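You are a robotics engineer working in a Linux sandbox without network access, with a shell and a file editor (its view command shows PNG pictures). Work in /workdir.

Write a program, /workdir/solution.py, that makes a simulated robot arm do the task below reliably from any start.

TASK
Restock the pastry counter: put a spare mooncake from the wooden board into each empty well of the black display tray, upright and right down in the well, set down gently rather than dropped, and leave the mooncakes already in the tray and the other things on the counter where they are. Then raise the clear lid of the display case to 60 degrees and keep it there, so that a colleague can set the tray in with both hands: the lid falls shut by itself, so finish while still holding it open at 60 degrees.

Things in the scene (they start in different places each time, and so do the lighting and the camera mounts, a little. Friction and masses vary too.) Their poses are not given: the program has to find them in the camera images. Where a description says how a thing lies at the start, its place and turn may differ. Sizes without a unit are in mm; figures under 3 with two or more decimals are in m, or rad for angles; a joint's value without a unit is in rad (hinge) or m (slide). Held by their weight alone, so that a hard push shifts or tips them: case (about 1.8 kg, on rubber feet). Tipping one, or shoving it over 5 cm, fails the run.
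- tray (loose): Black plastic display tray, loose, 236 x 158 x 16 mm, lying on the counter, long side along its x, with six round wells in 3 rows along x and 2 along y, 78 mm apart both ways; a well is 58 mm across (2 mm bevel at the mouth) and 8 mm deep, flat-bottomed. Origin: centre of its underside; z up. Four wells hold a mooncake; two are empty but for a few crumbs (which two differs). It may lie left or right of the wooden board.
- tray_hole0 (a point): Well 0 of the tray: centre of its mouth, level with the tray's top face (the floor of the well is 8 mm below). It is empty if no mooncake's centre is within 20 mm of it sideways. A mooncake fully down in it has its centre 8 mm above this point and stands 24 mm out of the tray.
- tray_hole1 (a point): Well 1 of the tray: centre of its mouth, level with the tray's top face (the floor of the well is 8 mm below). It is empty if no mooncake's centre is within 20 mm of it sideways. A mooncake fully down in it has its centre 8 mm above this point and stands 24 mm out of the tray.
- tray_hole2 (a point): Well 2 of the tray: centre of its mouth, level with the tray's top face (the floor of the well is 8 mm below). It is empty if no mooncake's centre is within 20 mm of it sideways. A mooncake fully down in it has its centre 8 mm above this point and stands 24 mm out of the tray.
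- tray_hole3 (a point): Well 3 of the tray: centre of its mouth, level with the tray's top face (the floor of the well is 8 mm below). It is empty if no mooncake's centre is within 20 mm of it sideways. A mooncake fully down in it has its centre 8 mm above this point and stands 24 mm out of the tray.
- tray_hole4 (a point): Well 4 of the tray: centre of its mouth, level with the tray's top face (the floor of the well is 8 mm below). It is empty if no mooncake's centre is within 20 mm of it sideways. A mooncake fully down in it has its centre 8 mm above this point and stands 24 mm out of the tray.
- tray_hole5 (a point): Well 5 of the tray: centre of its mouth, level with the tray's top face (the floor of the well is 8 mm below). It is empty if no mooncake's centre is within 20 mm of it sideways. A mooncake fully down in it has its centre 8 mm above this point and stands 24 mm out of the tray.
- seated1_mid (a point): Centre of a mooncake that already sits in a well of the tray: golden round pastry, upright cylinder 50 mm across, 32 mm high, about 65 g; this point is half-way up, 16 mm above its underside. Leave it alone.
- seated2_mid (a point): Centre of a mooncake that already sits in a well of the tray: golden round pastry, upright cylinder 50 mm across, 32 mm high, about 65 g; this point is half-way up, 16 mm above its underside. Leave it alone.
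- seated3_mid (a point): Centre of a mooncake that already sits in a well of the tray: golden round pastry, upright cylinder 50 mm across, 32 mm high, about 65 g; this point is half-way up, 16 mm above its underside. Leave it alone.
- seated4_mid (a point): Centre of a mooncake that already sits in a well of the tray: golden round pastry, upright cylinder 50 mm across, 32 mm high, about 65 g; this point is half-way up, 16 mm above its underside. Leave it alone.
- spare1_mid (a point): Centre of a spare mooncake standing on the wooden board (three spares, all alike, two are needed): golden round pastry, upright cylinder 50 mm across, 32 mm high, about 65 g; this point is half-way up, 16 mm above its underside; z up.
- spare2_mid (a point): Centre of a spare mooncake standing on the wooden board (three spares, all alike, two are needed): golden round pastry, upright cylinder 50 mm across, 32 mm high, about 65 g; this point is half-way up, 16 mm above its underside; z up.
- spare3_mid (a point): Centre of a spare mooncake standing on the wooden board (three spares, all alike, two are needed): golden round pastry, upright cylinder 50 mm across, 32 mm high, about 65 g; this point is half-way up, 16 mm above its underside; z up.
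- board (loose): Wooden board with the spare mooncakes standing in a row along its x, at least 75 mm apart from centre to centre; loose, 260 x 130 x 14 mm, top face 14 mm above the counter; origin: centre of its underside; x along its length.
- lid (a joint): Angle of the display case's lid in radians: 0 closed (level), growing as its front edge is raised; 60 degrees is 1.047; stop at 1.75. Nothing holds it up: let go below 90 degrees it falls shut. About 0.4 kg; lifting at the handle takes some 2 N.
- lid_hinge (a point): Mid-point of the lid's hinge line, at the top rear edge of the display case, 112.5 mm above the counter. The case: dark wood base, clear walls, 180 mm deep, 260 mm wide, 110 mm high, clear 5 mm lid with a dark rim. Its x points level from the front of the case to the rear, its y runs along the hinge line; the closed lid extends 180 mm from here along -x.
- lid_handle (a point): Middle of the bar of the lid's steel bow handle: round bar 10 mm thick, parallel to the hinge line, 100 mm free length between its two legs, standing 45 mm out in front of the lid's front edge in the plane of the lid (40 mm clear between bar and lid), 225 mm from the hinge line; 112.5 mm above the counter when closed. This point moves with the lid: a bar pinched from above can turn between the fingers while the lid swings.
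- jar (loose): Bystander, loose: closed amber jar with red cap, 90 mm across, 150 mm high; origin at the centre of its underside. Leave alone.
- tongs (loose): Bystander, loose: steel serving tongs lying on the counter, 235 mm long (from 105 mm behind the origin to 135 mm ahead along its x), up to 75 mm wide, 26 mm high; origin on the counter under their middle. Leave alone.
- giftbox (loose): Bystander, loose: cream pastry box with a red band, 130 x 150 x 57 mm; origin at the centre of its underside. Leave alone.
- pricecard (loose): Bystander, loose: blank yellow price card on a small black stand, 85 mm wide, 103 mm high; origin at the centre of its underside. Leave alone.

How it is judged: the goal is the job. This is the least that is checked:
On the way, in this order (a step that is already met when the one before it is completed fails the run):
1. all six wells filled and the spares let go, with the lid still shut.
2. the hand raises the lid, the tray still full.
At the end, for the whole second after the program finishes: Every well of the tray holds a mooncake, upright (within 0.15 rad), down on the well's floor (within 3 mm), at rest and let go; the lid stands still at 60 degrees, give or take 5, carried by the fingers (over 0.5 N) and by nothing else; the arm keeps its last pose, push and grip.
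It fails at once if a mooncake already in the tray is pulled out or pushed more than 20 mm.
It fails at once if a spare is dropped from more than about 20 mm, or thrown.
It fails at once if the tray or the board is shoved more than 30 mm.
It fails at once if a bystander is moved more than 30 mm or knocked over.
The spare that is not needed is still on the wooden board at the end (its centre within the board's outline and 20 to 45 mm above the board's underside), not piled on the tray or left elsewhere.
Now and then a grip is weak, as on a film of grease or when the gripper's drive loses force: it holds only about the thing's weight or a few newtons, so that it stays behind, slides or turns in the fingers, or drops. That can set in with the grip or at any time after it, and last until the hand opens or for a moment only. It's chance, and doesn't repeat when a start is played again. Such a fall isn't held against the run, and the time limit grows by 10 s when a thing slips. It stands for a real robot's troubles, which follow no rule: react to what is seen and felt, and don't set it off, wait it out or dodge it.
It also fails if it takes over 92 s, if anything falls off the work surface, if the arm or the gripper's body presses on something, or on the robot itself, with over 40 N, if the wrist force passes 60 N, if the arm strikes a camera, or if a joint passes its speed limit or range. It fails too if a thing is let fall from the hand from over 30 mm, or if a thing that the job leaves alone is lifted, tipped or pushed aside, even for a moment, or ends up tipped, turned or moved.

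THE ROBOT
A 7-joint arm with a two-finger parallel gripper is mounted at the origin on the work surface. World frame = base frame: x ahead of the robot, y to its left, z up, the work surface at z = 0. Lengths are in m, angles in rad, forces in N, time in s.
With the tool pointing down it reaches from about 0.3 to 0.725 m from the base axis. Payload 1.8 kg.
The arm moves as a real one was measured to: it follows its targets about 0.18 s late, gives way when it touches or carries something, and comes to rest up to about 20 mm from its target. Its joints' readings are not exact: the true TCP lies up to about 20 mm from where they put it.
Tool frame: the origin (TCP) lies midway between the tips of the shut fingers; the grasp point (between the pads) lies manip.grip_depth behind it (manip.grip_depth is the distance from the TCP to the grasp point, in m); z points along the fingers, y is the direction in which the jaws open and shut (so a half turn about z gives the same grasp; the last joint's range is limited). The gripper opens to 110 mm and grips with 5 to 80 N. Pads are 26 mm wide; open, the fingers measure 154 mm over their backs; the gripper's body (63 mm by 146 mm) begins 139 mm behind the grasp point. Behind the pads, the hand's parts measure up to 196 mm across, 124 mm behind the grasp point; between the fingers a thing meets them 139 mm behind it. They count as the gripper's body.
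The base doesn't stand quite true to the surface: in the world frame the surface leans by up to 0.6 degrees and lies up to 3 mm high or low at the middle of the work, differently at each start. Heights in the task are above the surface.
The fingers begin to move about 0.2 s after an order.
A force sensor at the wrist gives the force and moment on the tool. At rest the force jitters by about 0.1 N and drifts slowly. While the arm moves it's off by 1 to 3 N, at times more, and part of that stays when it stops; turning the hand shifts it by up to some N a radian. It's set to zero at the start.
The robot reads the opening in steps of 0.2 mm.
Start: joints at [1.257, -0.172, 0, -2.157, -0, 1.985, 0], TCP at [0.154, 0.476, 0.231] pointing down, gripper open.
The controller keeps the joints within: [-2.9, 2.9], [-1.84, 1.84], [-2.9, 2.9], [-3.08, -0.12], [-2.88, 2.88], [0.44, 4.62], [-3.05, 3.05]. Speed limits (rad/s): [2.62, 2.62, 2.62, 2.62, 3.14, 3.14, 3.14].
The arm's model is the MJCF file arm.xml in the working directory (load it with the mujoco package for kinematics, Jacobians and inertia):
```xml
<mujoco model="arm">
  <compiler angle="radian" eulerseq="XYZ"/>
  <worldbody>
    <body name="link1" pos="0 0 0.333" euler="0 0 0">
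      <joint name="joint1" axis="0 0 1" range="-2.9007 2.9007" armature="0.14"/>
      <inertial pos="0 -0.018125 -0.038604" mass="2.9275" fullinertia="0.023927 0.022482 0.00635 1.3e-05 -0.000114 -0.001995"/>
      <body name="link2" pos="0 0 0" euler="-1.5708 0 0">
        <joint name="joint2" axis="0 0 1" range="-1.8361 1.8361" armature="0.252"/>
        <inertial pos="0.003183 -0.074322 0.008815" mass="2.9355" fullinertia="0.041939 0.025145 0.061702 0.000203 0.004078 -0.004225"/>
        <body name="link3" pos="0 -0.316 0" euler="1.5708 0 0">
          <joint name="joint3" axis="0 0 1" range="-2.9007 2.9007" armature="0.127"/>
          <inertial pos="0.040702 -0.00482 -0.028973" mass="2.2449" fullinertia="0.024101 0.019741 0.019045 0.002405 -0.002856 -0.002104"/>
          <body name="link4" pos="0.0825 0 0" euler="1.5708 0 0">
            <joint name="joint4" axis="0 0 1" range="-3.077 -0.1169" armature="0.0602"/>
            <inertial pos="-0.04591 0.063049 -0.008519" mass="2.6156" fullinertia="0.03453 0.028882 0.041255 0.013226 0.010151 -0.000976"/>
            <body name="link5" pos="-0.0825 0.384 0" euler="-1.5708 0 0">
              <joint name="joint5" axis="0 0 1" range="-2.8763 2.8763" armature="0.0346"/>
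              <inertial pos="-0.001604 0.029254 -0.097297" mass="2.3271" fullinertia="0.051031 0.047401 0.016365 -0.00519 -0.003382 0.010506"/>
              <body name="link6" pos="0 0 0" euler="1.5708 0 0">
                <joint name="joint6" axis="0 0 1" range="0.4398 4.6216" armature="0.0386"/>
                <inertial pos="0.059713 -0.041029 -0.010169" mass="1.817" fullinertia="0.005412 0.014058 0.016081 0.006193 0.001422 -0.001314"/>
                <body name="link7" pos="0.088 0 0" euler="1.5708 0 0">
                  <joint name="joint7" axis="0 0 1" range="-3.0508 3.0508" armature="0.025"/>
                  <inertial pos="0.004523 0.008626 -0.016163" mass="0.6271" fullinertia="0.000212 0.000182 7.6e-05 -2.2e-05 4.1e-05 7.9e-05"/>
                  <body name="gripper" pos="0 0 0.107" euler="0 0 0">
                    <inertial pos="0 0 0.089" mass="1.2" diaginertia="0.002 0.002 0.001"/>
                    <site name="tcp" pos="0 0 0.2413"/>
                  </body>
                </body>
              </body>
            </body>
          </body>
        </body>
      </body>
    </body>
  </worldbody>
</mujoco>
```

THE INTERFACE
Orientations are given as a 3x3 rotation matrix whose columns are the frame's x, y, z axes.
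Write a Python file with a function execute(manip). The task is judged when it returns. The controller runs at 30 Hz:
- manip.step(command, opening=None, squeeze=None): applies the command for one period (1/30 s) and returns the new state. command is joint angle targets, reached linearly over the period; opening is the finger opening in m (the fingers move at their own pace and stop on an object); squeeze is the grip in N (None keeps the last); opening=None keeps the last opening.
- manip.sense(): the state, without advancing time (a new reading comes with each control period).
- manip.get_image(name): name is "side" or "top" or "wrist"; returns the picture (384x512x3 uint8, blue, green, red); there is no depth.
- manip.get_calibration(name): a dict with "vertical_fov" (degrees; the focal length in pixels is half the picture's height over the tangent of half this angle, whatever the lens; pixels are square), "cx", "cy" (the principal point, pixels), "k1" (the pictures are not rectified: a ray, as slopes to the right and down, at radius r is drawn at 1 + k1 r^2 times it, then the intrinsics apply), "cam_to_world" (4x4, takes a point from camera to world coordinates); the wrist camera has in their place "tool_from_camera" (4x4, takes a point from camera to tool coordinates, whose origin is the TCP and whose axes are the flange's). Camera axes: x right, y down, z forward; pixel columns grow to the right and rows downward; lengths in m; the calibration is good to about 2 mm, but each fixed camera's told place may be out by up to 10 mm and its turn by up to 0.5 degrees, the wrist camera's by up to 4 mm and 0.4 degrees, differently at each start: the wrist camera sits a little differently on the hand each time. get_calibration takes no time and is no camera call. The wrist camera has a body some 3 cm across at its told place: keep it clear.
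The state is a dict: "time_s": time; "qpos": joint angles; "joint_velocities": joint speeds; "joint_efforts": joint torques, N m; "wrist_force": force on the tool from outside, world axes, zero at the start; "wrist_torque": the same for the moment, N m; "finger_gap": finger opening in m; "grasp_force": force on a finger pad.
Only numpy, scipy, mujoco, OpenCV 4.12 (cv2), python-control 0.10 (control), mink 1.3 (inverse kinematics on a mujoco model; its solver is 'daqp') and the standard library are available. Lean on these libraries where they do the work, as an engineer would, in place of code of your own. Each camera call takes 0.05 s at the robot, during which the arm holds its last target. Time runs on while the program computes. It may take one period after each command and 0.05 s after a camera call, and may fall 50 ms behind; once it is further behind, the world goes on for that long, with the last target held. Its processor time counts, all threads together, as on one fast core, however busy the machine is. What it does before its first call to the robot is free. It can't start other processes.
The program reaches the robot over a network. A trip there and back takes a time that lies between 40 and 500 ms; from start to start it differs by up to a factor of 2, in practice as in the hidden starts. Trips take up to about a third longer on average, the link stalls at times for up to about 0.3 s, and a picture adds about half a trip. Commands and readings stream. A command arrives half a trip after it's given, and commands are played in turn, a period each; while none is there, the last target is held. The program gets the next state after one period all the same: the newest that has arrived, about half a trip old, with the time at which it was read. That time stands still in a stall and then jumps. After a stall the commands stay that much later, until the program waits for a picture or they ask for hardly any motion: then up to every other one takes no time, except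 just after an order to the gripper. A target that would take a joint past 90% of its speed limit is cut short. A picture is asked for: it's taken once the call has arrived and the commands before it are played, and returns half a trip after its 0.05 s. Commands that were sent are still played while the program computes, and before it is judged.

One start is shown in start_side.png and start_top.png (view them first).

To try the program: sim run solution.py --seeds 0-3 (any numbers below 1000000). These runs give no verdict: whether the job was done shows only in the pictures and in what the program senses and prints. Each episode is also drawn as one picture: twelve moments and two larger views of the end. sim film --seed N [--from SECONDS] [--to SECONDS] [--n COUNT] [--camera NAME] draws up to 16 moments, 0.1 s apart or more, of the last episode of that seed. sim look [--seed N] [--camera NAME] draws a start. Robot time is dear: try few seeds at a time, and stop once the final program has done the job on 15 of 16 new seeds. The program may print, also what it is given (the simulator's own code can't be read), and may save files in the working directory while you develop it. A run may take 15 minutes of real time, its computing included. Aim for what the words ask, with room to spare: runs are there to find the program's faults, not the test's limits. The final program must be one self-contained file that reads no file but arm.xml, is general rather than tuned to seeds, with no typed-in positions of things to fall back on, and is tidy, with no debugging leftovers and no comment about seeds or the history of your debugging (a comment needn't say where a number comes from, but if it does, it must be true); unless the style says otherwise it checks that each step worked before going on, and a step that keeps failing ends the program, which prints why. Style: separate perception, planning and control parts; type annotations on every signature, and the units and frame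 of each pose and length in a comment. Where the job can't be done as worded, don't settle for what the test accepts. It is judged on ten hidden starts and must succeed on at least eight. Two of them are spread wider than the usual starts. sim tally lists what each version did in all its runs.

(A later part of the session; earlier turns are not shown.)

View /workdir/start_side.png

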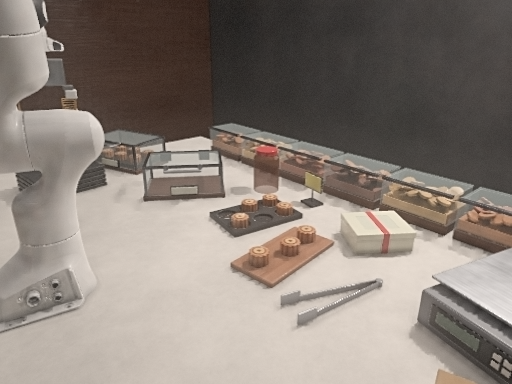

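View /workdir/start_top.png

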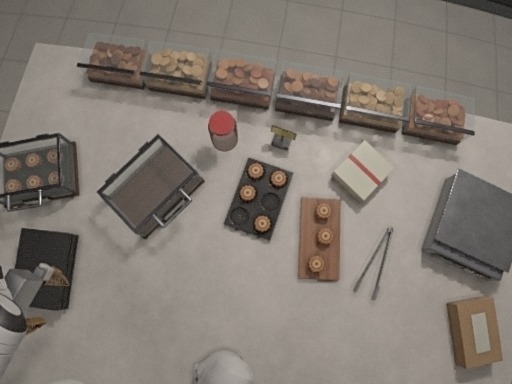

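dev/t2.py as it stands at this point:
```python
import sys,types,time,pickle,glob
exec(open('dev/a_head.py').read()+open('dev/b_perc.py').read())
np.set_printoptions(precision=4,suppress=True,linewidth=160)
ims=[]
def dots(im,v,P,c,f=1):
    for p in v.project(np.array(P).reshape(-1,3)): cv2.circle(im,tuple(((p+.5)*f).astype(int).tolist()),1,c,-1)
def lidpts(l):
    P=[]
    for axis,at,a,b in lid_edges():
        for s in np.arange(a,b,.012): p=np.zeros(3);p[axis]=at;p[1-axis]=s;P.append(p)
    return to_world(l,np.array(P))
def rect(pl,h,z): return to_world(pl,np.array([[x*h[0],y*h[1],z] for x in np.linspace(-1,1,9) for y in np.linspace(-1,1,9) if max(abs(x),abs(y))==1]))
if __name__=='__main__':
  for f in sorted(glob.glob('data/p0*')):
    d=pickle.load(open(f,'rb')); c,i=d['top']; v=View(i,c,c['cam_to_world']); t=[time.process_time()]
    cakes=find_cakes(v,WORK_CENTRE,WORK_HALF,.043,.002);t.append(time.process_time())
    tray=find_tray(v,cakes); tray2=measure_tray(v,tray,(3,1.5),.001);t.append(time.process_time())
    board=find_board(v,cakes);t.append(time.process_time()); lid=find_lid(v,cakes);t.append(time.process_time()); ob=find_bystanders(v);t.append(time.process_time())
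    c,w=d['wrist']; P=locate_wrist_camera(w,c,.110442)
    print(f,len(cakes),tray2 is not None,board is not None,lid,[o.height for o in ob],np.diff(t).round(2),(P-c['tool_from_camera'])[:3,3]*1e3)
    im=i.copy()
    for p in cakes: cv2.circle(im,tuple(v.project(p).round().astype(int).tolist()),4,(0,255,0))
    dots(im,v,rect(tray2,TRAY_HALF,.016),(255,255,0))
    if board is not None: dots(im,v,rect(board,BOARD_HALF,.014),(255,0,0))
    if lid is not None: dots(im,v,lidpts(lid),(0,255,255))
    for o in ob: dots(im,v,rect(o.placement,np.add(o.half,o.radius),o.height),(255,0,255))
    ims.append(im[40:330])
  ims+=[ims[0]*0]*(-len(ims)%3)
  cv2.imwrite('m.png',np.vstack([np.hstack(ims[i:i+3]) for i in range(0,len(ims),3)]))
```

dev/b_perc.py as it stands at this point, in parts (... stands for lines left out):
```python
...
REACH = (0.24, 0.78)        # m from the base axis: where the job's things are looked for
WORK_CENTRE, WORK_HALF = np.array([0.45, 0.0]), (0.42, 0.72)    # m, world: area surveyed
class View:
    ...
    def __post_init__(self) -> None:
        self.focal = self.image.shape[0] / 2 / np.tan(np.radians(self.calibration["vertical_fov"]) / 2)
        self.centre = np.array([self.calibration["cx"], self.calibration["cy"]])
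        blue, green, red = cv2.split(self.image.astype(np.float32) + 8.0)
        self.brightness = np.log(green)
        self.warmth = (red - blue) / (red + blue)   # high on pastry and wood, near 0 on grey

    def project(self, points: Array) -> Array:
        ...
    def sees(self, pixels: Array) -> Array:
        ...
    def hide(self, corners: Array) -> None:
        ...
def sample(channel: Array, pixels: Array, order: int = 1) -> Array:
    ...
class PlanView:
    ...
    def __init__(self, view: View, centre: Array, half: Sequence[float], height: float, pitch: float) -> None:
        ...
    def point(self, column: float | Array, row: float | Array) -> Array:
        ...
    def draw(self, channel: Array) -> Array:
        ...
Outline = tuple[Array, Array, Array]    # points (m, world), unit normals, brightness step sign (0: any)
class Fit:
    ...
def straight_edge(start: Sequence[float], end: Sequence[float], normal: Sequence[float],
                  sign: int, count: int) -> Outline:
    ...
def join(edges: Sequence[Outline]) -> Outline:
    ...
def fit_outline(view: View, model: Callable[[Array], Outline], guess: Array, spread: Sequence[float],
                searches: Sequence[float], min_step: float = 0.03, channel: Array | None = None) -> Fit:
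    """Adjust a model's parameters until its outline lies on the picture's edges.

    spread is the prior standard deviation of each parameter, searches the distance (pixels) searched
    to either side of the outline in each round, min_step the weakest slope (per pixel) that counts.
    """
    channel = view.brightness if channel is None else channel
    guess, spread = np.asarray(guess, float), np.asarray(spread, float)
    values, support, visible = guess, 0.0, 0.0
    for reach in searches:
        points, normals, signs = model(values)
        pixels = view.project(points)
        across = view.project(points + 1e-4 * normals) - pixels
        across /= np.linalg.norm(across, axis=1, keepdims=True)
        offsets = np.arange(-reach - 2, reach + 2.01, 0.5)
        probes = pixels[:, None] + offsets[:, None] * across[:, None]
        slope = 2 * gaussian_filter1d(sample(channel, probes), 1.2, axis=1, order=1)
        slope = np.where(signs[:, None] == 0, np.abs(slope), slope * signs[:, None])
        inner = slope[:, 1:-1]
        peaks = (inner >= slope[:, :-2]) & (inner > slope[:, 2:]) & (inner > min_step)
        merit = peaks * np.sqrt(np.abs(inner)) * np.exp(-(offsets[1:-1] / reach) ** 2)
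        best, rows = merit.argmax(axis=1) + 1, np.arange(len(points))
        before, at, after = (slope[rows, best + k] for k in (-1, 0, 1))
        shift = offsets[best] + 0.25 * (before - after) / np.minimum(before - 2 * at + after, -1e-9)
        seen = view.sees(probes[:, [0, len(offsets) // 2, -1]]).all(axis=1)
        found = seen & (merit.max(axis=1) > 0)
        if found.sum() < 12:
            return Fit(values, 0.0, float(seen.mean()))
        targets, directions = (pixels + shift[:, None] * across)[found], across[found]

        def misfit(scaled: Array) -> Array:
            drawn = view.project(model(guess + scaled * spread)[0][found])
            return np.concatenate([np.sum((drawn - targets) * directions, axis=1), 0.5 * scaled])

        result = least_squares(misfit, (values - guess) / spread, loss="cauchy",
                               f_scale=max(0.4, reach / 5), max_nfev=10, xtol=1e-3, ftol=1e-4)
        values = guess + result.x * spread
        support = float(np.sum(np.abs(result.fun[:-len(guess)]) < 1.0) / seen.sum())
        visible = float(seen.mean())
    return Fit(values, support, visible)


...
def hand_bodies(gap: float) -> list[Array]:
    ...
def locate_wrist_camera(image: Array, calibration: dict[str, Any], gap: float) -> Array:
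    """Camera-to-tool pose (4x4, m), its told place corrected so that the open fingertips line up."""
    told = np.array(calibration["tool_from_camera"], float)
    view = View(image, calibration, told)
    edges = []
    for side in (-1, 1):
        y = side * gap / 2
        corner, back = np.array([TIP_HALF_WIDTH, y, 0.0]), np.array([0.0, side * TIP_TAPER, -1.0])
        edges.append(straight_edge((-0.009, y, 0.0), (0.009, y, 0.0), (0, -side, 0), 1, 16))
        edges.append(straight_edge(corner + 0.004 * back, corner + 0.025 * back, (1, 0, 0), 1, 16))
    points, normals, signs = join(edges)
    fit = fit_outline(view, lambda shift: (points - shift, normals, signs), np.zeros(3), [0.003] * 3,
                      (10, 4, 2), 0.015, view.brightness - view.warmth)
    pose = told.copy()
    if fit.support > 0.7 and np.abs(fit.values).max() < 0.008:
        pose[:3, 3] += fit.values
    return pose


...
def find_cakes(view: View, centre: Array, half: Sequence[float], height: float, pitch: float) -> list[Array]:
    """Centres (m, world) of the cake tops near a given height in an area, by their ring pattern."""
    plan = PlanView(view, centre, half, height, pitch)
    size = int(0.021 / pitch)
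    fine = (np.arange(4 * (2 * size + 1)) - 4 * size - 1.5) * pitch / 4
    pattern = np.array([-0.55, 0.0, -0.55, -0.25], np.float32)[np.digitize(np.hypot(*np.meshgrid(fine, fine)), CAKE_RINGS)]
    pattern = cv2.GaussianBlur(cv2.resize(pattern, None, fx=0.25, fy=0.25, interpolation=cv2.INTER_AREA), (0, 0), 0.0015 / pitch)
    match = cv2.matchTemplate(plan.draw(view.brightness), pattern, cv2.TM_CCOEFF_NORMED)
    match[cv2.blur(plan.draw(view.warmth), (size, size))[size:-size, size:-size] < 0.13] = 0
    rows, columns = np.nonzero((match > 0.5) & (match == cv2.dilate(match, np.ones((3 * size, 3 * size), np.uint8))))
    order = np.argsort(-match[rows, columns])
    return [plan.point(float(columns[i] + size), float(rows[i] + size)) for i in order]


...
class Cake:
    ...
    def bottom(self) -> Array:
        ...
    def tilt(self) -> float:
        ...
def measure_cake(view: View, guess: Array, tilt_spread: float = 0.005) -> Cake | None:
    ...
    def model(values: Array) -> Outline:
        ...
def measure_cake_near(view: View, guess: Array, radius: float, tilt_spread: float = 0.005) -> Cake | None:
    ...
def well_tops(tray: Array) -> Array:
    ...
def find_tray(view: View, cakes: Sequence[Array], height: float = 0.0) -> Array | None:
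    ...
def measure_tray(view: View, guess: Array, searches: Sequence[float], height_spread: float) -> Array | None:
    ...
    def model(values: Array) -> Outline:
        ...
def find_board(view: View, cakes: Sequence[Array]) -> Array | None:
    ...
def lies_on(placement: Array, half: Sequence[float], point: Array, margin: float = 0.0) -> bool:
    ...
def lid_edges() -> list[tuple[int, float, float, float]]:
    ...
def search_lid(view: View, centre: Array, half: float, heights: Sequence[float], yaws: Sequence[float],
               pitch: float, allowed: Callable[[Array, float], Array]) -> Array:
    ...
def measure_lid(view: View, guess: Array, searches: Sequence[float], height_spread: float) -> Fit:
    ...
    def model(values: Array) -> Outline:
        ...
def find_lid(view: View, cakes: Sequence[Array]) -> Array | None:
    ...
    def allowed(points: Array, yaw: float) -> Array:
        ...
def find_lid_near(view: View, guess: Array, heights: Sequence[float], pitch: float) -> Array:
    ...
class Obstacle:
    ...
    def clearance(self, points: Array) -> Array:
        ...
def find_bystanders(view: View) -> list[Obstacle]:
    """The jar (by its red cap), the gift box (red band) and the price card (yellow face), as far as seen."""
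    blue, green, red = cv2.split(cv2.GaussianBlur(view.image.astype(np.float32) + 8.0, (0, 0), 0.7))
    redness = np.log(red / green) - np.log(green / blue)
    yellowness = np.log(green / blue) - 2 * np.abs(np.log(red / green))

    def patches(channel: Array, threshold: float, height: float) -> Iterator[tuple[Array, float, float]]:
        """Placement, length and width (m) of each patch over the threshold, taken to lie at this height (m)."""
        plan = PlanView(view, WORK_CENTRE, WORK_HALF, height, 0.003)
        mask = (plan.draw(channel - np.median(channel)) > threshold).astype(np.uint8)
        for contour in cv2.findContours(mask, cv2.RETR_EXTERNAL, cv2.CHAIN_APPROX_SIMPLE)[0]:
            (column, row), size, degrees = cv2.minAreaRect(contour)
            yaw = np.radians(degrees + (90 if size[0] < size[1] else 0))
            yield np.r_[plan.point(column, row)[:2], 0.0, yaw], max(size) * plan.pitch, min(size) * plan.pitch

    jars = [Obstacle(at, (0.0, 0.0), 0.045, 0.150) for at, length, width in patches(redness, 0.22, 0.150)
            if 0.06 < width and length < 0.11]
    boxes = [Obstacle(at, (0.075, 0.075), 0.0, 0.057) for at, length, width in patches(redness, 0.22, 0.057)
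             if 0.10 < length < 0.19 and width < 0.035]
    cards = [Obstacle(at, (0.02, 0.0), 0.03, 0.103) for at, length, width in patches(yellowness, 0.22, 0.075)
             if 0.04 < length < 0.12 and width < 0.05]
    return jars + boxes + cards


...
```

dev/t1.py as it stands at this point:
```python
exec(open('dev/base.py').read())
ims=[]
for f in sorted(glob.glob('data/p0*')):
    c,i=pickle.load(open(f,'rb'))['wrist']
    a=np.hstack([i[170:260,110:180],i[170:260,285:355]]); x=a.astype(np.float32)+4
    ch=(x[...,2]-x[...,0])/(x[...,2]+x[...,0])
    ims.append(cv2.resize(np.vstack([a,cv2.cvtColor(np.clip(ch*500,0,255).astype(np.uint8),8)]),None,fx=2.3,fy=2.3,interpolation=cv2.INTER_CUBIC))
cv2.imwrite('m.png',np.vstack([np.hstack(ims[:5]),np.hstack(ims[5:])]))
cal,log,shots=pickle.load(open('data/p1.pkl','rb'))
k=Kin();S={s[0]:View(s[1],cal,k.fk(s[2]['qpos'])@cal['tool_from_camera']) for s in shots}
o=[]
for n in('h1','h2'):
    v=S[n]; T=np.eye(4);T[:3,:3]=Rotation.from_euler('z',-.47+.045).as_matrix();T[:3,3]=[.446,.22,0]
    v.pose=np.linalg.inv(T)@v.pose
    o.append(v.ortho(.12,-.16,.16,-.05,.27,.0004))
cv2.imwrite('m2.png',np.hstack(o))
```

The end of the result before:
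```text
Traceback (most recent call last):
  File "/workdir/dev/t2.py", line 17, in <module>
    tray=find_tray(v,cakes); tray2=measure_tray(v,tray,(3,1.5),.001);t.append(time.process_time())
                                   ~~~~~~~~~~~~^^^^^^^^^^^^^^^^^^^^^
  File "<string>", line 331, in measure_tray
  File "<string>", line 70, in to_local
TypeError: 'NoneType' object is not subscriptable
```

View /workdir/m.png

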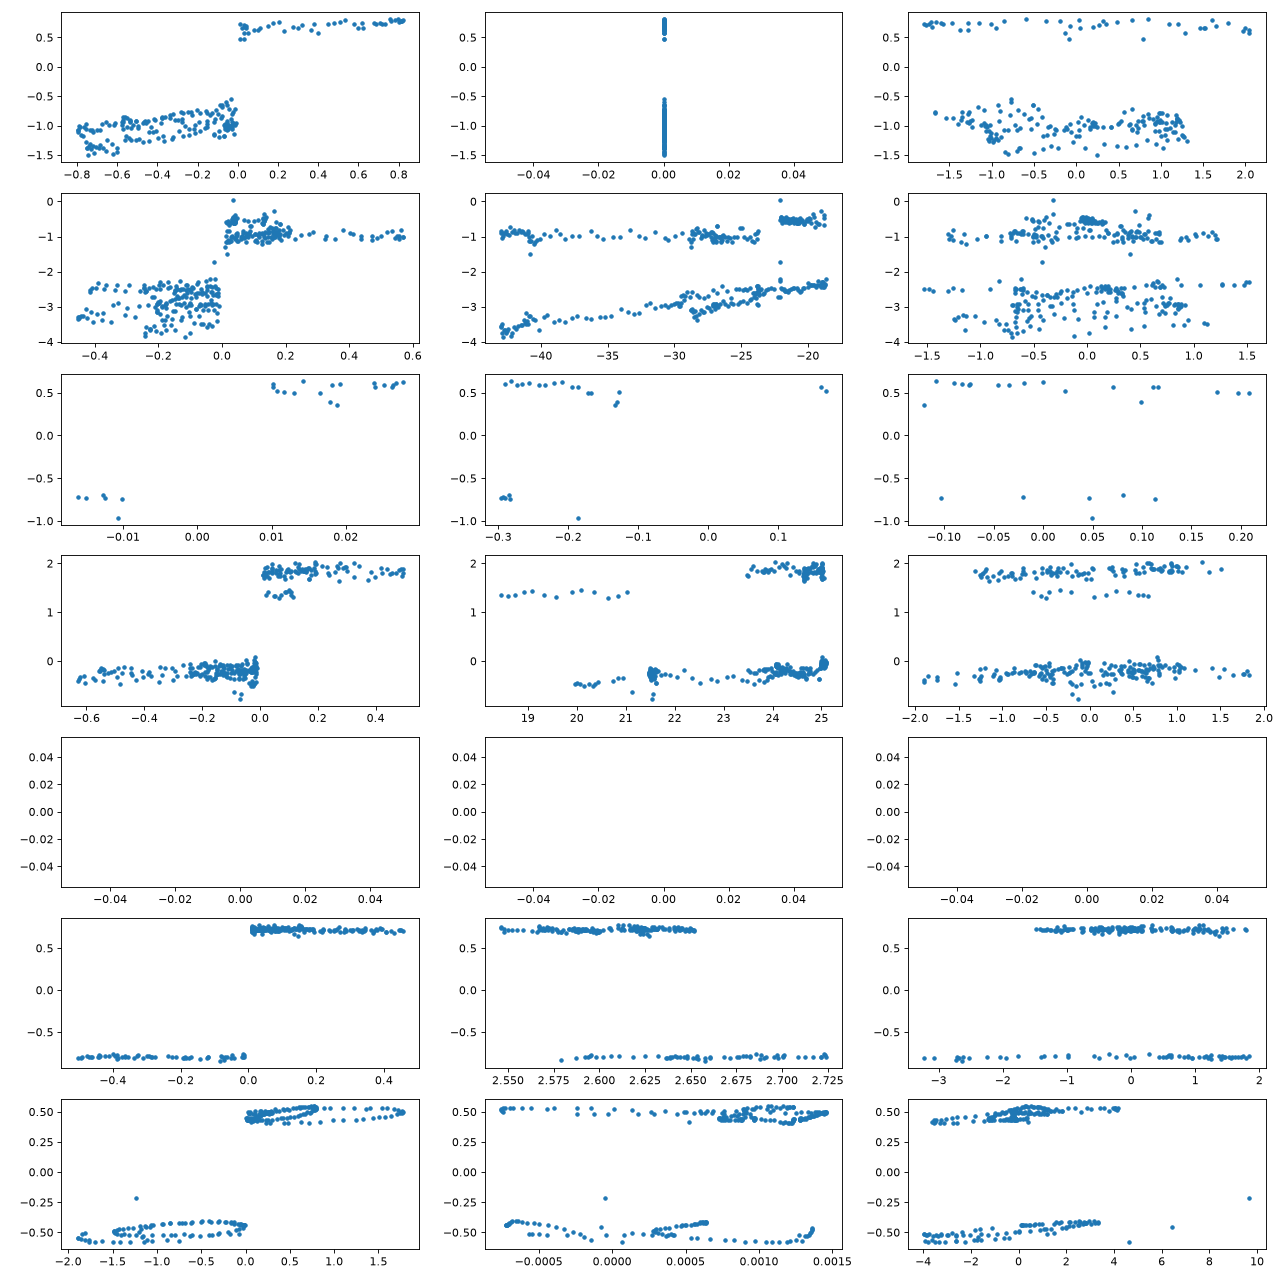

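```bash
cd /workdir; python - <<'E'
s=open('dev/b_perc.py').read()
s=s.replace("""    match = cv2.matchTemplate(plan.draw(view.brightness), pattern, cv2.TM_CCOEFF_NORMED)
""","""    disc = cv2.getStructuringElement(cv2.MORPH_ELLIPSE, pattern.shape).astype(np.float32)
    match = np.nan_to_num(cv2.matchTemplate(plan.draw(view.brightness), pattern, cv2.TM_CCOEFF_NORMED, mask=disc), posinf=0.0)
""").replace("size = int(0.021 / pitch)","size = round(0.018 / pitch)")
open('dev/b_perc.py','w').write(s)
E
sed 's/order = np.argsort(-match\[rows, columns\])/order = np.argsort(-match[rows, columns]); print(match[rows,columns][order].round(2))/' dev/b_perc.py > /tmp/b.py; sed 's#dev/b_perc.py#/tmp/b.py#' dev/t2.py > /tmp/t2.py; python /tmp/t2.py
```

View /workdir/m.png

```text
[0.93 0.91 0.9  0.89 0.88 0.86 0.84 0.69 0.61]
data/p0_283585.pkl 9 True True [0.3772 0.1898 0.1174 0.7224] [0.15, 0.057] [0.43 0.05 0.03 0.53 0.12] [0.2456 1.2863 1.9595]
[0.92 0.92 0.92 0.91 0.9  0.89 0.87 0.6  0.52]
data/p0_303195.pkl 9 True True [0.347  0.315  0.1127 0.8245] [0.15, 0.057] [0.3  0.04 0.03 0.54 0.09] [ 2.4337 -0.557   0.4711]
[0.9  0.9  0.89 0.88 0.88 0.86 0.85 0.62 0.58]
data/p0_308559.pkl 9 True True [0.4815 0.2072 0.1101 0.9529] [0.15, 0.057] [0.26 0.05 0.03 0.44 0.09] [ 0.2311 -0.5983  4.1624]
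[0.93 0.92 0.9  0.89 0.88 0.87 0.86 0.71 0.71]
data/p0_309805.pkl 9 True True [0.4464 0.2215 0.1121 1.0751] [0.15, 0.057] [0.23 0.04 0.03 0.43 0.09] [ 2.1552 -0.4251  2.5119]
[0.89 0.89 0.88 0.87 0.87 0.87 0.84 0.72 0.69]
data/p0_310190.pkl 9 True True [0.5159 0.2136 0.1007 1.0806] [0.15, 0.057] [0.22 0.02 0.02 0.31 0.06] [-3.582  -0.5918 -0.3024]
[0.91 0.91 0.9  0.9  0.9  0.88 0.84 0.76 0.72]
data/p0_310638.pkl 9 True True [0.4105 0.2524 0.1077 0.5283] [0.15, 0.057] [0.17 0.02 0.02 0.27 0.06] [0.7487 1.395  2.1642]
[0.95 0.92 0.89 0.87 0.87 0.86 0.86 0.63 0.55]
data/p0_313980.pkl 9 True True [0.5057 0.2788 0.1119 1.4422] [0.15, 0.057, 0.103] [0.17 0.03 0.02 0.3  0.06] [1.4819 3.1189 1.7453]
[0.92 0.91 0.89 0.87 0.87 0.87 0.85 0.65 0.62]
data/p0_321972.pkl 9 True True [0.4602 0.2337 0.1118 1.3111] [0.15, 0.057] [0.26 0.04 0.03 0.54 0.2 ] [-0.4673  0.5077  2.8108]
[0.9  0.89 0.89 0.86 0.85 0.84 0.83]
data/p0_327483.pkl 7 True True [0.4547 0.2217 0.0978 0.4119] [0.15, 0.057] [0.34 0.05 0.03 0.56 0.09] [-1.2351  0.3709 -1.6387]
[0.94 0.93 0.9  0.89 0.88 0.88 0.85 0.73 0.59]
data/p0_331575.pkl 9 True True [0.4983 0.2392 0.0908 0.9717] [0.15, 0.057] [0.26 0.04 0.03 0.56 0.1 ] [-0.9002 -1.4059  2.1958]
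```

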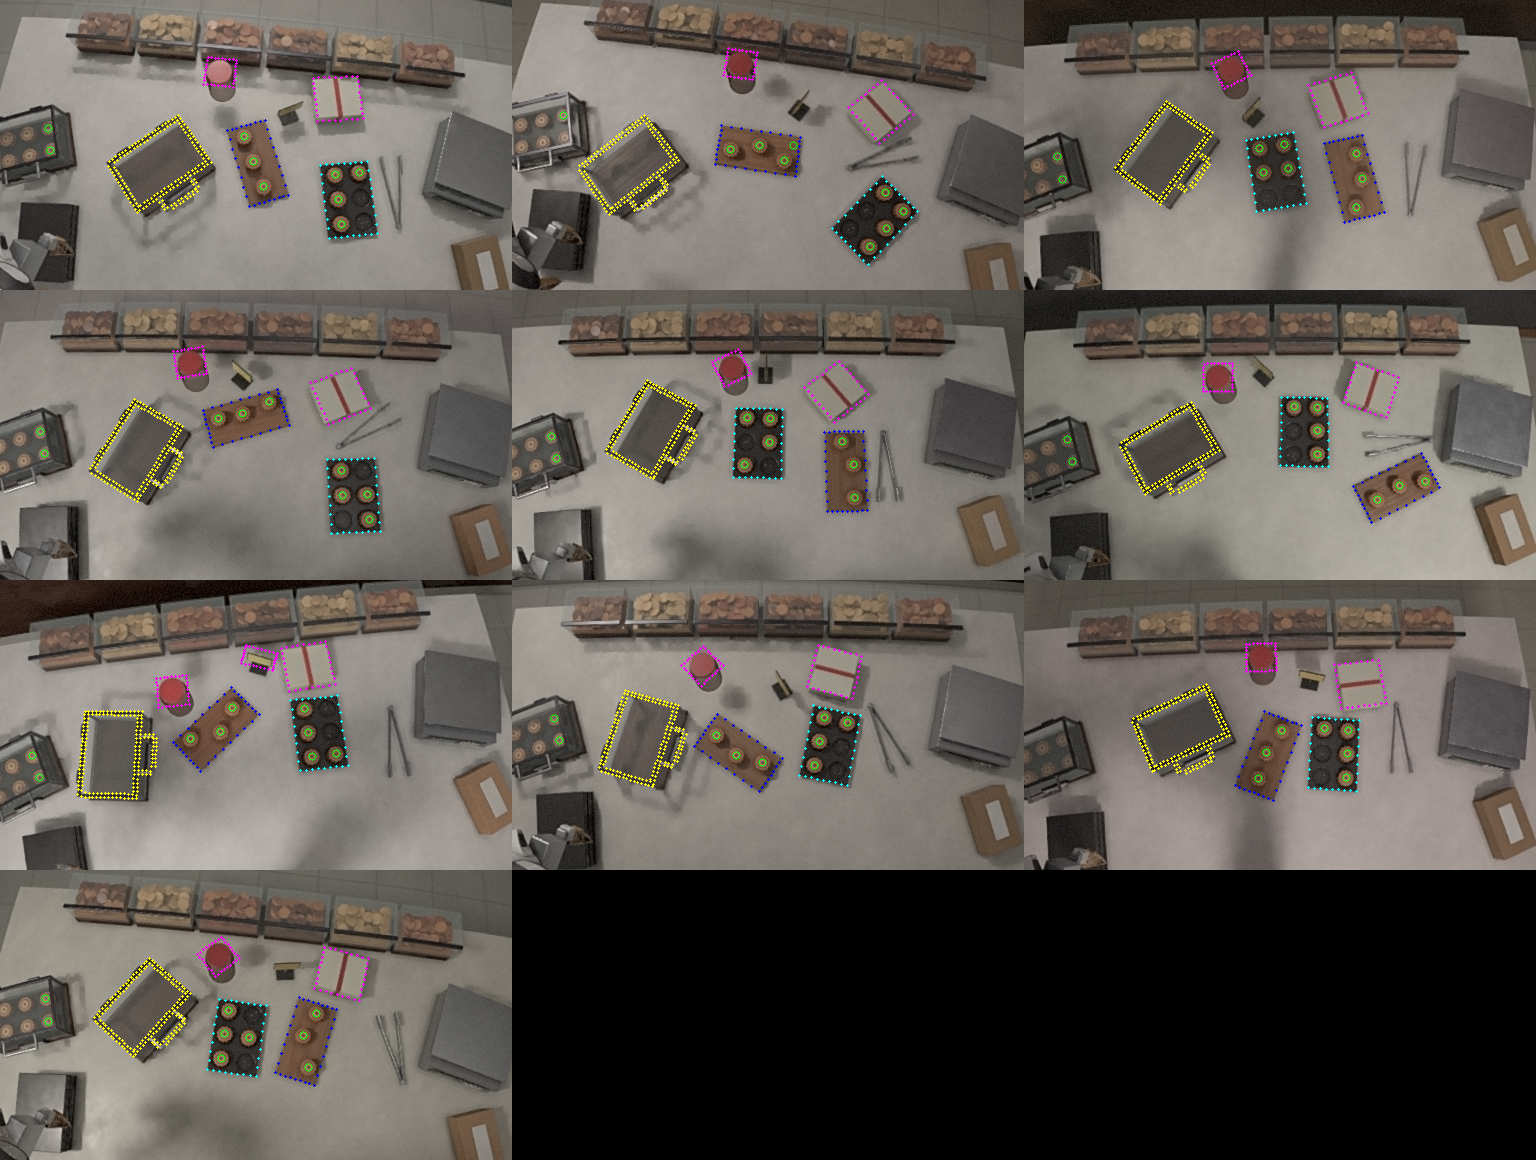

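```bash
cd /workdir; python - <<'E'
s=open('dev/b_perc.py').read()
s=s.replace("(match > 0.5)","(match > 0.6)")
s=s.replace("""    yellowness = np.log(green / blue) - 2 * np.abs(np.log(red / green))
""","""    darkness = -cv2.dilate(np.log(np.maximum(red, green)), np.ones((3, 3), np.uint8))
""")
s=s.replace("""Obstacle(at, (0.02, 0.0), 0.03, 0.103) for at, length, width in patches(yellowness, 0.22, 0.075)
             if 0.04 < length < 0.12 and width < 0.05]""","""Obstacle(at, (0.0, 0.0), 0.048, 0.103) for at, length, width in patches(darkness, 0.35, 0.005)
             if 0.028 < length < 0.08 and width > 0.012]""").replace("(yellow face)","(black stand)")
s=s.replace("""            return np.concatenate([np.sum((drawn - targets) * directions, axis=1), 0.5 * scaled])

        result = least_squares(misfit, (values - guess) / spread, loss="cauchy",
                               f_scale=max(0.4, reach / 5), max_nfev=10, xtol=1e-3, ftol=1e-4)
""","""            return np.concatenate([np.sum((drawn - targets) * directions, axis=1), scaled])

        def loss(squares: Array) -> Array:
            \"\"\"Cauchy loss on the edges, plain squares on the prior; with both derivatives.\"\"\"
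            rho = np.array([np.log1p(squares), 1 / (1 + squares), -1 / (1 + squares) ** 2])
            rho[0, len(targets):], rho[1, len(targets):], rho[2, len(targets):] = squares[len(targets):], 1.0, 0.0
            return rho

        result = least_squares(misfit, (values - guess) / spread, loss=loss,
                               f_scale=max(0.4, reach / 5), max_nfev=15, xtol=1e-3, ftol=1e-4)
""")
open('dev/b_perc.py','w').write(s)
E
python dev/t2.py
cat > dev/t3.py <<'E'
__name__='x_'; import sys; sys.modules['x_']=sys.modules['__main__']
exec(open('dev/t2.py').read())
m=mujoco.MjModel.from_xml_path('arm.xml');cf=mink.Configuration(m)
def fk(q): cf.update(q); return cf.get_transform_frame_to_world('tcp','site').as_matrix()
cal,log,shots=pickle.load(open('data/p1.pkl','rb'))
d=pickle.load(open('data/p0_309805.pkl','rb')); TC=locate_wrist_camera(d['wrist'][1],cal,.110442)
c,i=d['top']; v=View(i,c,c['cam_to_world']);cakes=find_cakes(v,WORK_CENTRE,WORK_HALF,.043,.002);tray=find_tray(v,cakes);lid=find_lid(v,cakes);print(tray,lid)
ims=[]
for n,im,s,*_ in shots:
    if n in('s','touch','closed'):continue
    T=fk(s['qpos']); v=View(im,cal,T@TC)
    for b in hand_bodies(s['finger_gap']): v.hide(transform(T,b))
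    im=im.copy(); im[v.hidden>0,0]=200; t0=time.process_time()
    if n[0]=='h':
        g=find_lid_near(v,lid,HINGE_HEIGHT+np.arange(-.02,.021,.01),.002);f=measure_lid(v,g,(4,2,1.5),.02);print(n,g,f);dots(im,v,lidpts(f.values),(0,255,255))
    if n[0] in 'bt':
        cs=find_cakes(v,T[:3,3],(.16,.16),.045,.002)
        for c in cs:
            k=measure_cake(v,c);k2=measure_cake(v,c,.3); print(n,c,k and k.top,k2 and (k2.top,k2.axis))
        if n[0]=='t':
            g=find_tray(v,cs,.005); g=tray if g is None else g
            f=measure_tray(v,g,(10,4,2),.02);print(g,f); dots(im,v,rect(f,TRAY_HALF,.016),(255,255,0));print(well_tops(f))
    print(time.process_time()-t0); ims.append(im)
ims+=[ims[0]*0]*(-len(ims)%3)
cv2.imwrite('m2.png',np.vstack([np.hstack(ims[i:i+3]) for i in range(0,len(ims),3)]))
E
python dev/t3.py
```

View /workdir/m.png

View /workdir/m2.png

```text
data/p0_283585.pkl 9 True True [0.3779 0.191  0.1129 0.7233] [0.15, 0.057, 0.103, 0.103, 0.103, 0.103, 0.103, 0.103, 0.103] [0.32 0.04 0.02 0.49 0.1 ] [0.2393 1.2882 1.9095]
data/p0_303195.pkl 7 True True [0.3469 0.3151 0.1125 0.8238] [0.15, 0.057, 0.103, 0.103, 0.103, 0.103, 0.103] [0.38 0.03 0.03 0.56 0.09] [ 2.4046 -0.5563  0.4708]
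data/p0_308559.pkl 8 True True [0.4811 0.2066 0.1123 0.9532] [0.15, 0.057, 0.103, 0.103] [0.24 0.04 0.03 0.58 0.13] [ 0.2279 -0.5863  4.0285]
data/p0_309805.pkl 9 True True [0.4464 0.2213 0.1124 1.0752] [0.15, 0.057, 0.103, 0.103, 0.103, 0.103] [0.28 0.04 0.03 0.52 0.09] [ 2.0711 -0.4211  2.4368]
data/p0_310190.pkl 9 True True [0.5138 0.2094 0.1121 1.0827] [0.15, 0.057, 0.103] [0.2  0.05 0.03 0.59 0.09] [-3.5513 -0.5888 -0.3171]
data/p0_310638.pkl 9 True True [0.4098 0.2512 0.1122 0.5287] [0.15, 0.057, 0.103, 0.103, 0.103, 0.103, 0.103] [0.25 0.04 0.03 0.44 0.09] [0.755  1.3977 2.1083]
data/p0_313980.pkl 8 True True [0.5057 0.2786 0.1124 1.4421] [0.15, 0.057, 0.103, 0.103, 0.103, 0.103] [0.25 0.04 0.03 0.51 0.1 ] [1.4131 3.1159 1.7007]
data/p0_321972.pkl 9 True True [0.4602 0.2336 0.1124 1.3124] [0.15, 0.057, 0.103, 0.103, 0.103, 0.103, 0.103, 0.103, 0.103, 0.103] [0.25 0.05 0.03 0.5  0.08] [-0.4534  0.5134  2.7264]
data/p0_327483.pkl 7 True True [0.4519 0.2173 0.1123 0.4112] [0.15, 0.057, 0.103, 0.103] [0.2  0.04 0.03 0.45 0.09] [-1.2504  0.365  -1.5913]
data/p0_331575.pkl 8 True True [0.4955 0.2344 0.1121 0.9719] [0.15, 0.057, 0.103, 0.103, 0.103, 0.103] [0.25 0.04 0.03 0.5  0.1 ] [-0.8884 -1.3956  2.1194]
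[ 0.391  -0.3405  0.      0.038 ] [0.4464 0.2213 0.1124 1.0752]
h1 [0.4579 0.2089 0.1325 1.1101] Fit(values=array([0.4576, 0.2109, 0.1252, 1.0932]), support=0.85546875, visible=0.8311688311688312)
0.16164818199999997
h2 [0.4596 0.2124 0.1225 1.1101] Fit(values=array([0.4578, 0.2117, 0.1229, 1.0977]), support=0.8674698795180723, visible=0.538961038961039)
0.15778715200000004
b1 [ 0.6941 -0.0813  0.045 ] [ 0.6943 -0.0794  0.049 ] (array([ 0.6943, -0.0795,  0.0486]), array([-0.0068,  0.0084,  0.9999]))
b1 [0.6521 0.0067 0.045 ] [0.6528 0.0064 0.0443] (array([0.6528, 0.0064, 0.044 ]), array([0.0089, 0.0081, 0.9999]))
b1 [0.6341 0.0867 0.045 ] [0.6332 0.0871 0.0444] (array([0.6334, 0.0868, 0.0459]), array([-0.023 ,  0.0326,  0.9992]))
0.1382165529999999
b2 [0.6319 0.0906 0.045 ] [0.6317 0.0899 0.0471] (array([0.6319, 0.0897, 0.048 ]), array([-0.0189,  0.0227,  0.9996]))
b2 [ 0.6939 -0.0794  0.045 ] [ 0.6933 -0.0762  0.051 ] (array([ 0.6933, -0.0763,  0.0506]), array([-0.0114,  0.0095,  0.9999]))
b2 [0.6519 0.0086 0.045 ] [0.6515 0.0094 0.0466] (array([0.6516, 0.0094, 0.0469]), array([-0.0165,  0.005 ,  0.9999]))
0.152231805
t1 [ 0.4666 -0.3126  0.045 ] [ 0.4682 -0.3097  0.0327] (array([ 0.4682, -0.3097,  0.0325]), array([-0.0274,  0.0111,  0.9996]))
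t1 [ 0.3126 -0.3986  0.045 ] [ 0.3102 -0.3996  0.0362] (array([ 0.3102, -0.3996,  0.0362]), array([-0.0007,  0.0146,  0.9999]))
t1 [ 0.3906 -0.3946  0.045 ] [ 0.3907 -0.3951  0.0357] (array([ 0.3908, -0.395 ,  0.0356]), array([0.0251, 0.0811, 0.9964]))
t1 [ 0.3886 -0.3166  0.045 ] [ 0.3866 -0.3138  0.0337] (array([ 0.3868, -0.3142,  0.0354]), array([-0.003 ,  0.0406,  0.9992]))
[ 0.3896 -0.3556  0.005   3.1672] [ 0.3908 -0.3572  0.0043  3.2009]
[[ 0.4663 -0.3136  0.0443]
 [ 0.471  -0.3915  0.0443]
 [ 0.3885 -0.3183  0.0443]
 [ 0.3931 -0.3961  0.0443]
 [ 0.3106 -0.3229  0.0443]
 [ 0.3152 -0.4007  0.0443]]
0.2014343460000001
t2 [ 0.3157 -0.3961  0.045 ] [ 0.315  -0.3965  0.0397] (array([ 0.315 , -0.3964,  0.0399]), array([-0.0007, -0.0084,  1.    ]))
t2 [ 0.3937 -0.3901  0.045 ] [ 0.3956 -0.3916  0.0397] (array([ 0.3956, -0.3916,  0.0396]), array([-0.0084, -0.0037,  1.    ]))
t2 [ 0.3897 -0.3121  0.045 ] [ 0.391  -0.3104  0.0375] (array([ 0.391 , -0.3104,  0.0377]), array([-0.0081,  0.0226,  0.9997]))
[ 0.3916 -0.3516  0.005   3.2048] [ 0.3929 -0.3525  0.0058  3.2049]
[[ 0.4682 -0.3087  0.0458]
 [ 0.4732 -0.3865  0.0458]
 [ 0.3904 -0.3136  0.0458]
 [ 0.3953 -0.3915  0.0458]
 [ 0.3125 -0.3186  0.0458]
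 [ 0.3175 -0.3964  0.0458]]
0.15040790900000012
t3 [ 0.3886 -0.313   0.045 ] [ 0.39   -0.315   0.0384] (array([ 0.39  , -0.315 ,  0.0384]), array([0.0122, 0.0058, 0.9999]))
t3 [ 0.3946 -0.393   0.045 ] [ 0.3943 -0.3945  0.0425] (array([ 0.3942, -0.3941,  0.0435]), array([0.0517, 0.0034, 0.9987]))
[ 0.3916 -0.353   0.005  -3.0667] [ 0.3924 -0.3552  0.0054 -3.077 ]
[[ 0.4677 -0.3112  0.0454]
 [ 0.4728 -0.3891  0.0454]
 [ 0.3899 -0.3163  0.0454]
 [ 0.3949 -0.3941  0.0454]
 [ 0.312  -0.3213  0.0454]
 [ 0.3171 -0.3991  0.0454]]
0.1218919060000001
1.2277000000171512e-05
```

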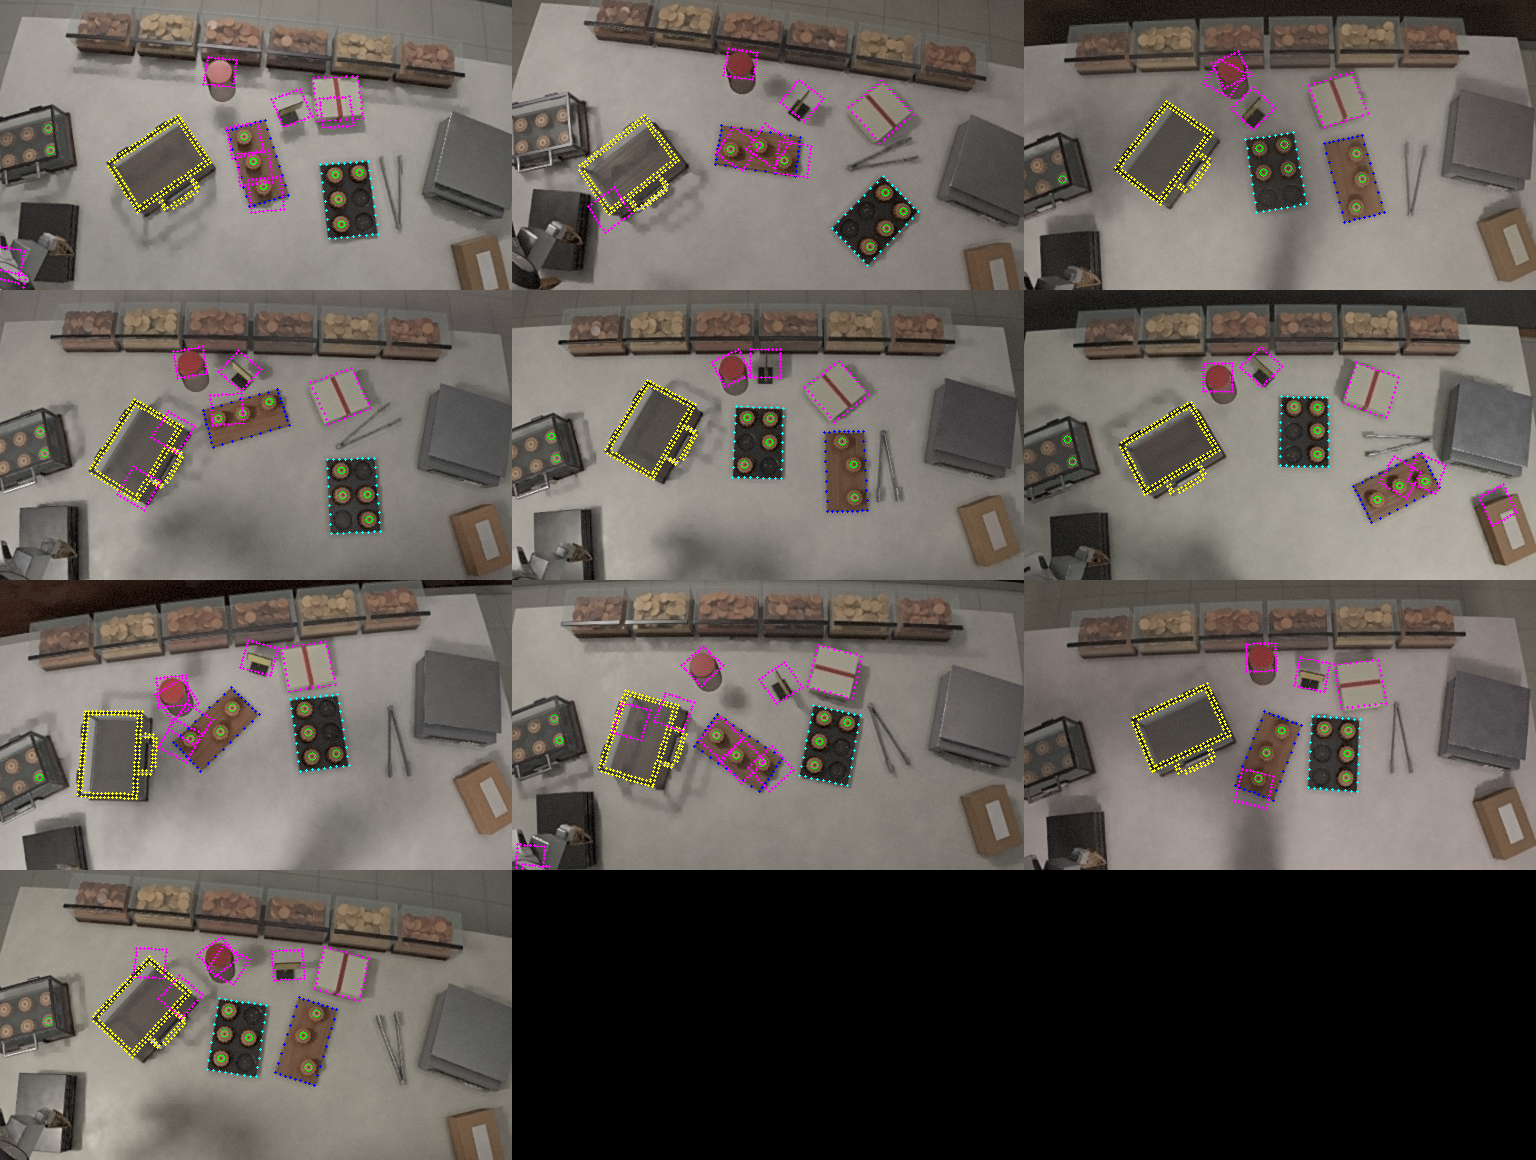

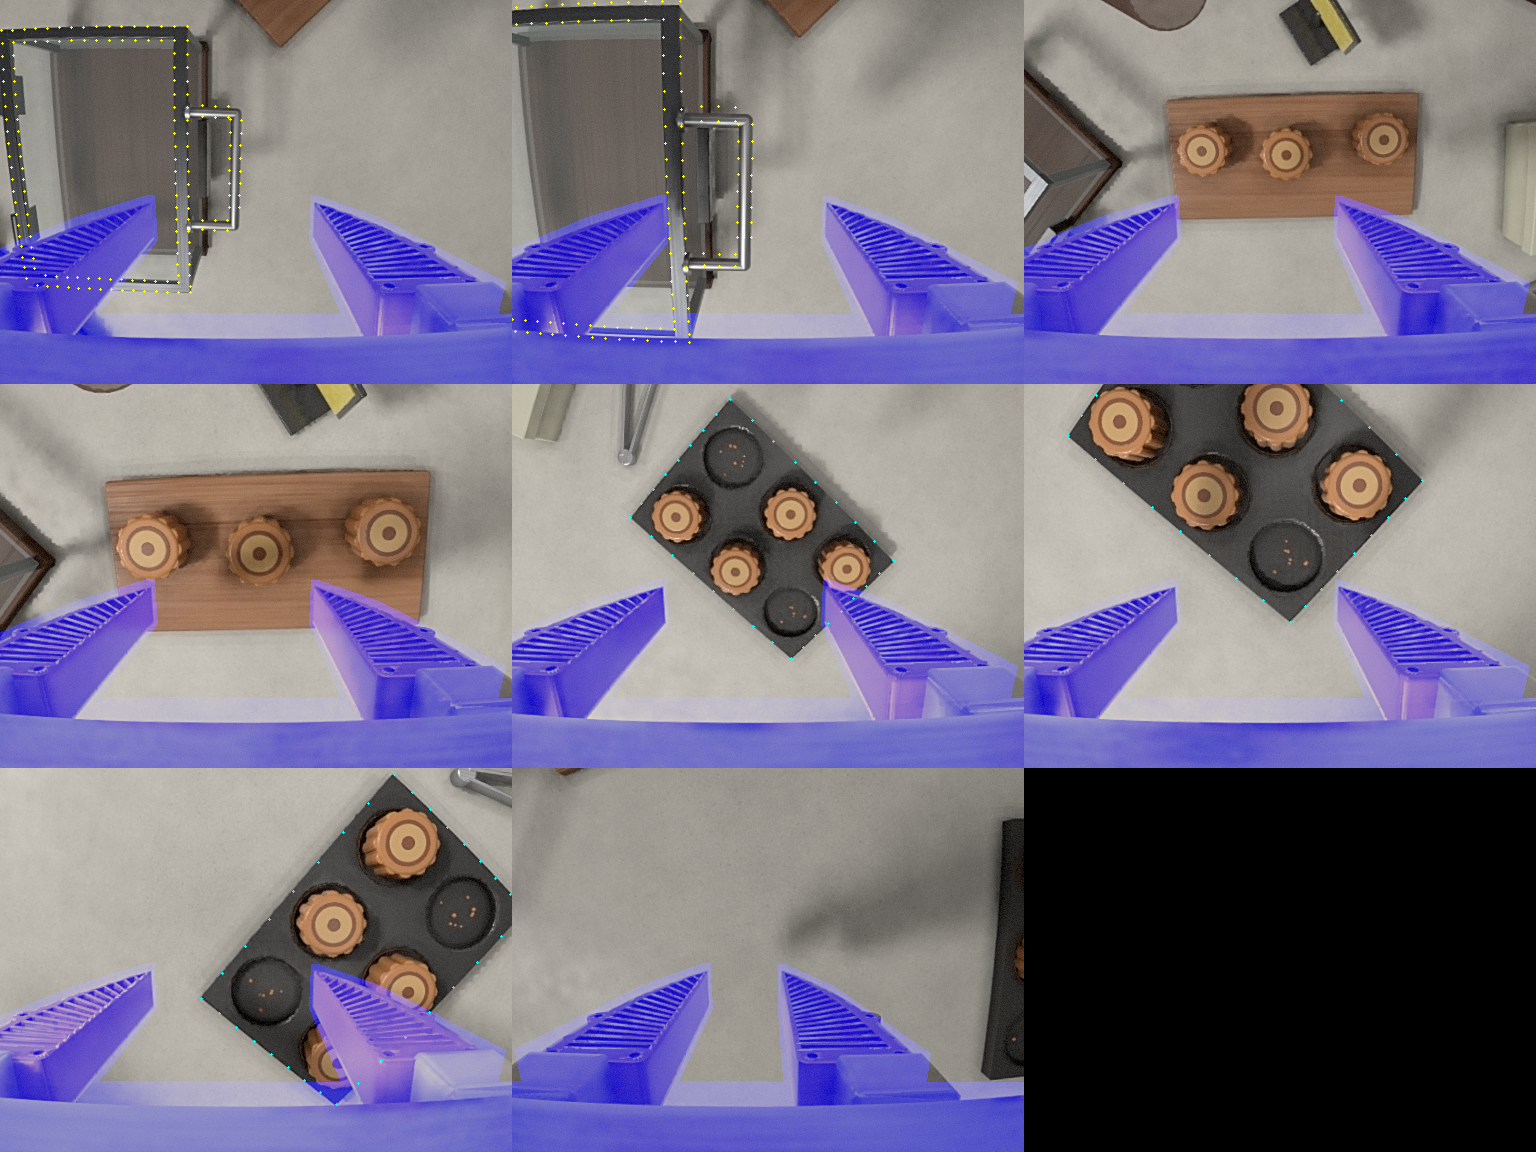

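```bash
cd /workdir; python - <<'E'
s=open('dev/b_perc.py').read()
s=s.replace("""        slope = 2 * gaussian_filter1d(sample(channel, probes), 1.2, axis=1, order=1)
""","""        profiles = np.exp(sample(channel, probes))
""").replace("""        profiles = np.exp(sample(channel, probes))
""","""        profiles = sample(channel, probes)
        slope = 2 * gaussian_filter1d(profiles, 1.2, axis=1, order=1) / profiles.mean(axis=1, keepdims=True)
""").replace("channel = view.brightness if channel is None else channel","channel = view.green if channel is None else channel")
s=s.replace("self.brightness = np.log(green)","self.green, self.brightness = green, np.log(green)").replace("view.brightness - view.warmth)","view.green * (1 - view.warmth))")
s=s.replace("weakest slope (per pixel)","weakest relative slope (per pixel)")
open('dev/b_perc.py','w').write(s)
E
python dev/t2.py | sed 's/.*\] \[/[/'; cat >> dev/t3.py <<'E'
print('rings')
for n,im,s,*_ in shots:
    if n[0]!='t' or n=='touch':continue
    T=fk(s['qpos']); v=View(im,cal,T@TC)
    for b in hand_bodies(s['finger_gap']): v.hide(transform(T,b))
    cs=find_cakes(v,T[:3,3],(.16,.16),.045,.002);g=find_tray(v,cs,.005); g=tray if g is None else g
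    f=measure_tray(v,g,(10,4,2),.02)
    a=np.linspace(0,2*np.pi,48,endpoint=False);sp=np.tile(np.c_[np.cos(a),np.sin(a),0*a],(3,1));sg=np.repeat([1,-1,1],48)
    for c in cs:
        k=measure_cake(v,c).top; z=f[2]+.04; e=v.pose[:3,3]; k=e+(k-e)*(z-e[2])/(k[2]-e[2])
        r=fit_outline(v,lambda x:(np.r_[x[:2],z]+np.repeat(x[2:],48)[:,None]*sp,sp,sg),np.r_[k[:2],CAKE_RINGS],[.01]*5,(1.5,1.5))
        print(n,f[2],r.values[2:]*1e3,to_local(f,k)*1e3)
E
python dev/t3.py | sed -n '/^h/p;/rings/,$p'
```

```text
[-0.0623  1.3068  1.6609]
[ 2.0439 -0.5426  0.1484]
[-0.1046 -0.5734  3.5714]
[ 1.7023 -0.4265  2.1022]
[-3.7285 -0.606  -0.6361]
[0.4018 1.4036 1.6941]
[1.1578 3.1237 1.5036]
[-0.6896  0.5297  2.4898]
[-1.3499  0.3646 -1.9049]
[-1.0407 -1.4038  1.8863]
h1 [0.4577 0.2091 0.1325 1.1093] Fit(values=array([0.4572, 0.2111, 0.1259, 1.0929]), support=0.8203125, visible=0.8311688311688312)
h2 [0.4594 0.2127 0.1225 1.1093] Fit(values=array([0.4573, 0.2119, 0.1232, 1.0966]), support=0.8682634730538922, visible=0.5422077922077922)
rings
t1 0.0050303208537575686 [ 4.7782 13.5695 16.6794] [80.1969 37.5111 40.    ]
t1 0.0050303208537575686 [ 4.677  13.7145 16.5335] [ 1.5531 37.756  40.    ]
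t1 0.0050303208537575686 [ 4.7592 13.4704 16.4407] [-78.2103 -39.9973  40.    ]
t1 0.0050303208537575686 [ 4.6488 13.625  16.4382] [  0.7216 -40.9909  40.    ]
t2 0.006458076290320807 [ 4.9229 13.5151 16.6465] [79.4372 37.8079 40.    ]
t2 0.006458076290320807 [ 4.8421 13.6789 16.5568] [ 0.7976 38.0312 40.    ]
t2 0.006458076290320807 [ 4.7738 13.575  16.4039] [  0.5555 -40.8898  40.    ]
t3 0.006078335814004417 [ 4.894  13.5972 16.5075] [  0.1981 -41.7485  40.    ]
t3 0.006078335814004417 [ 4.8573 13.8628 16.7206] [ 0.7857 37.7232 40.    ]
```

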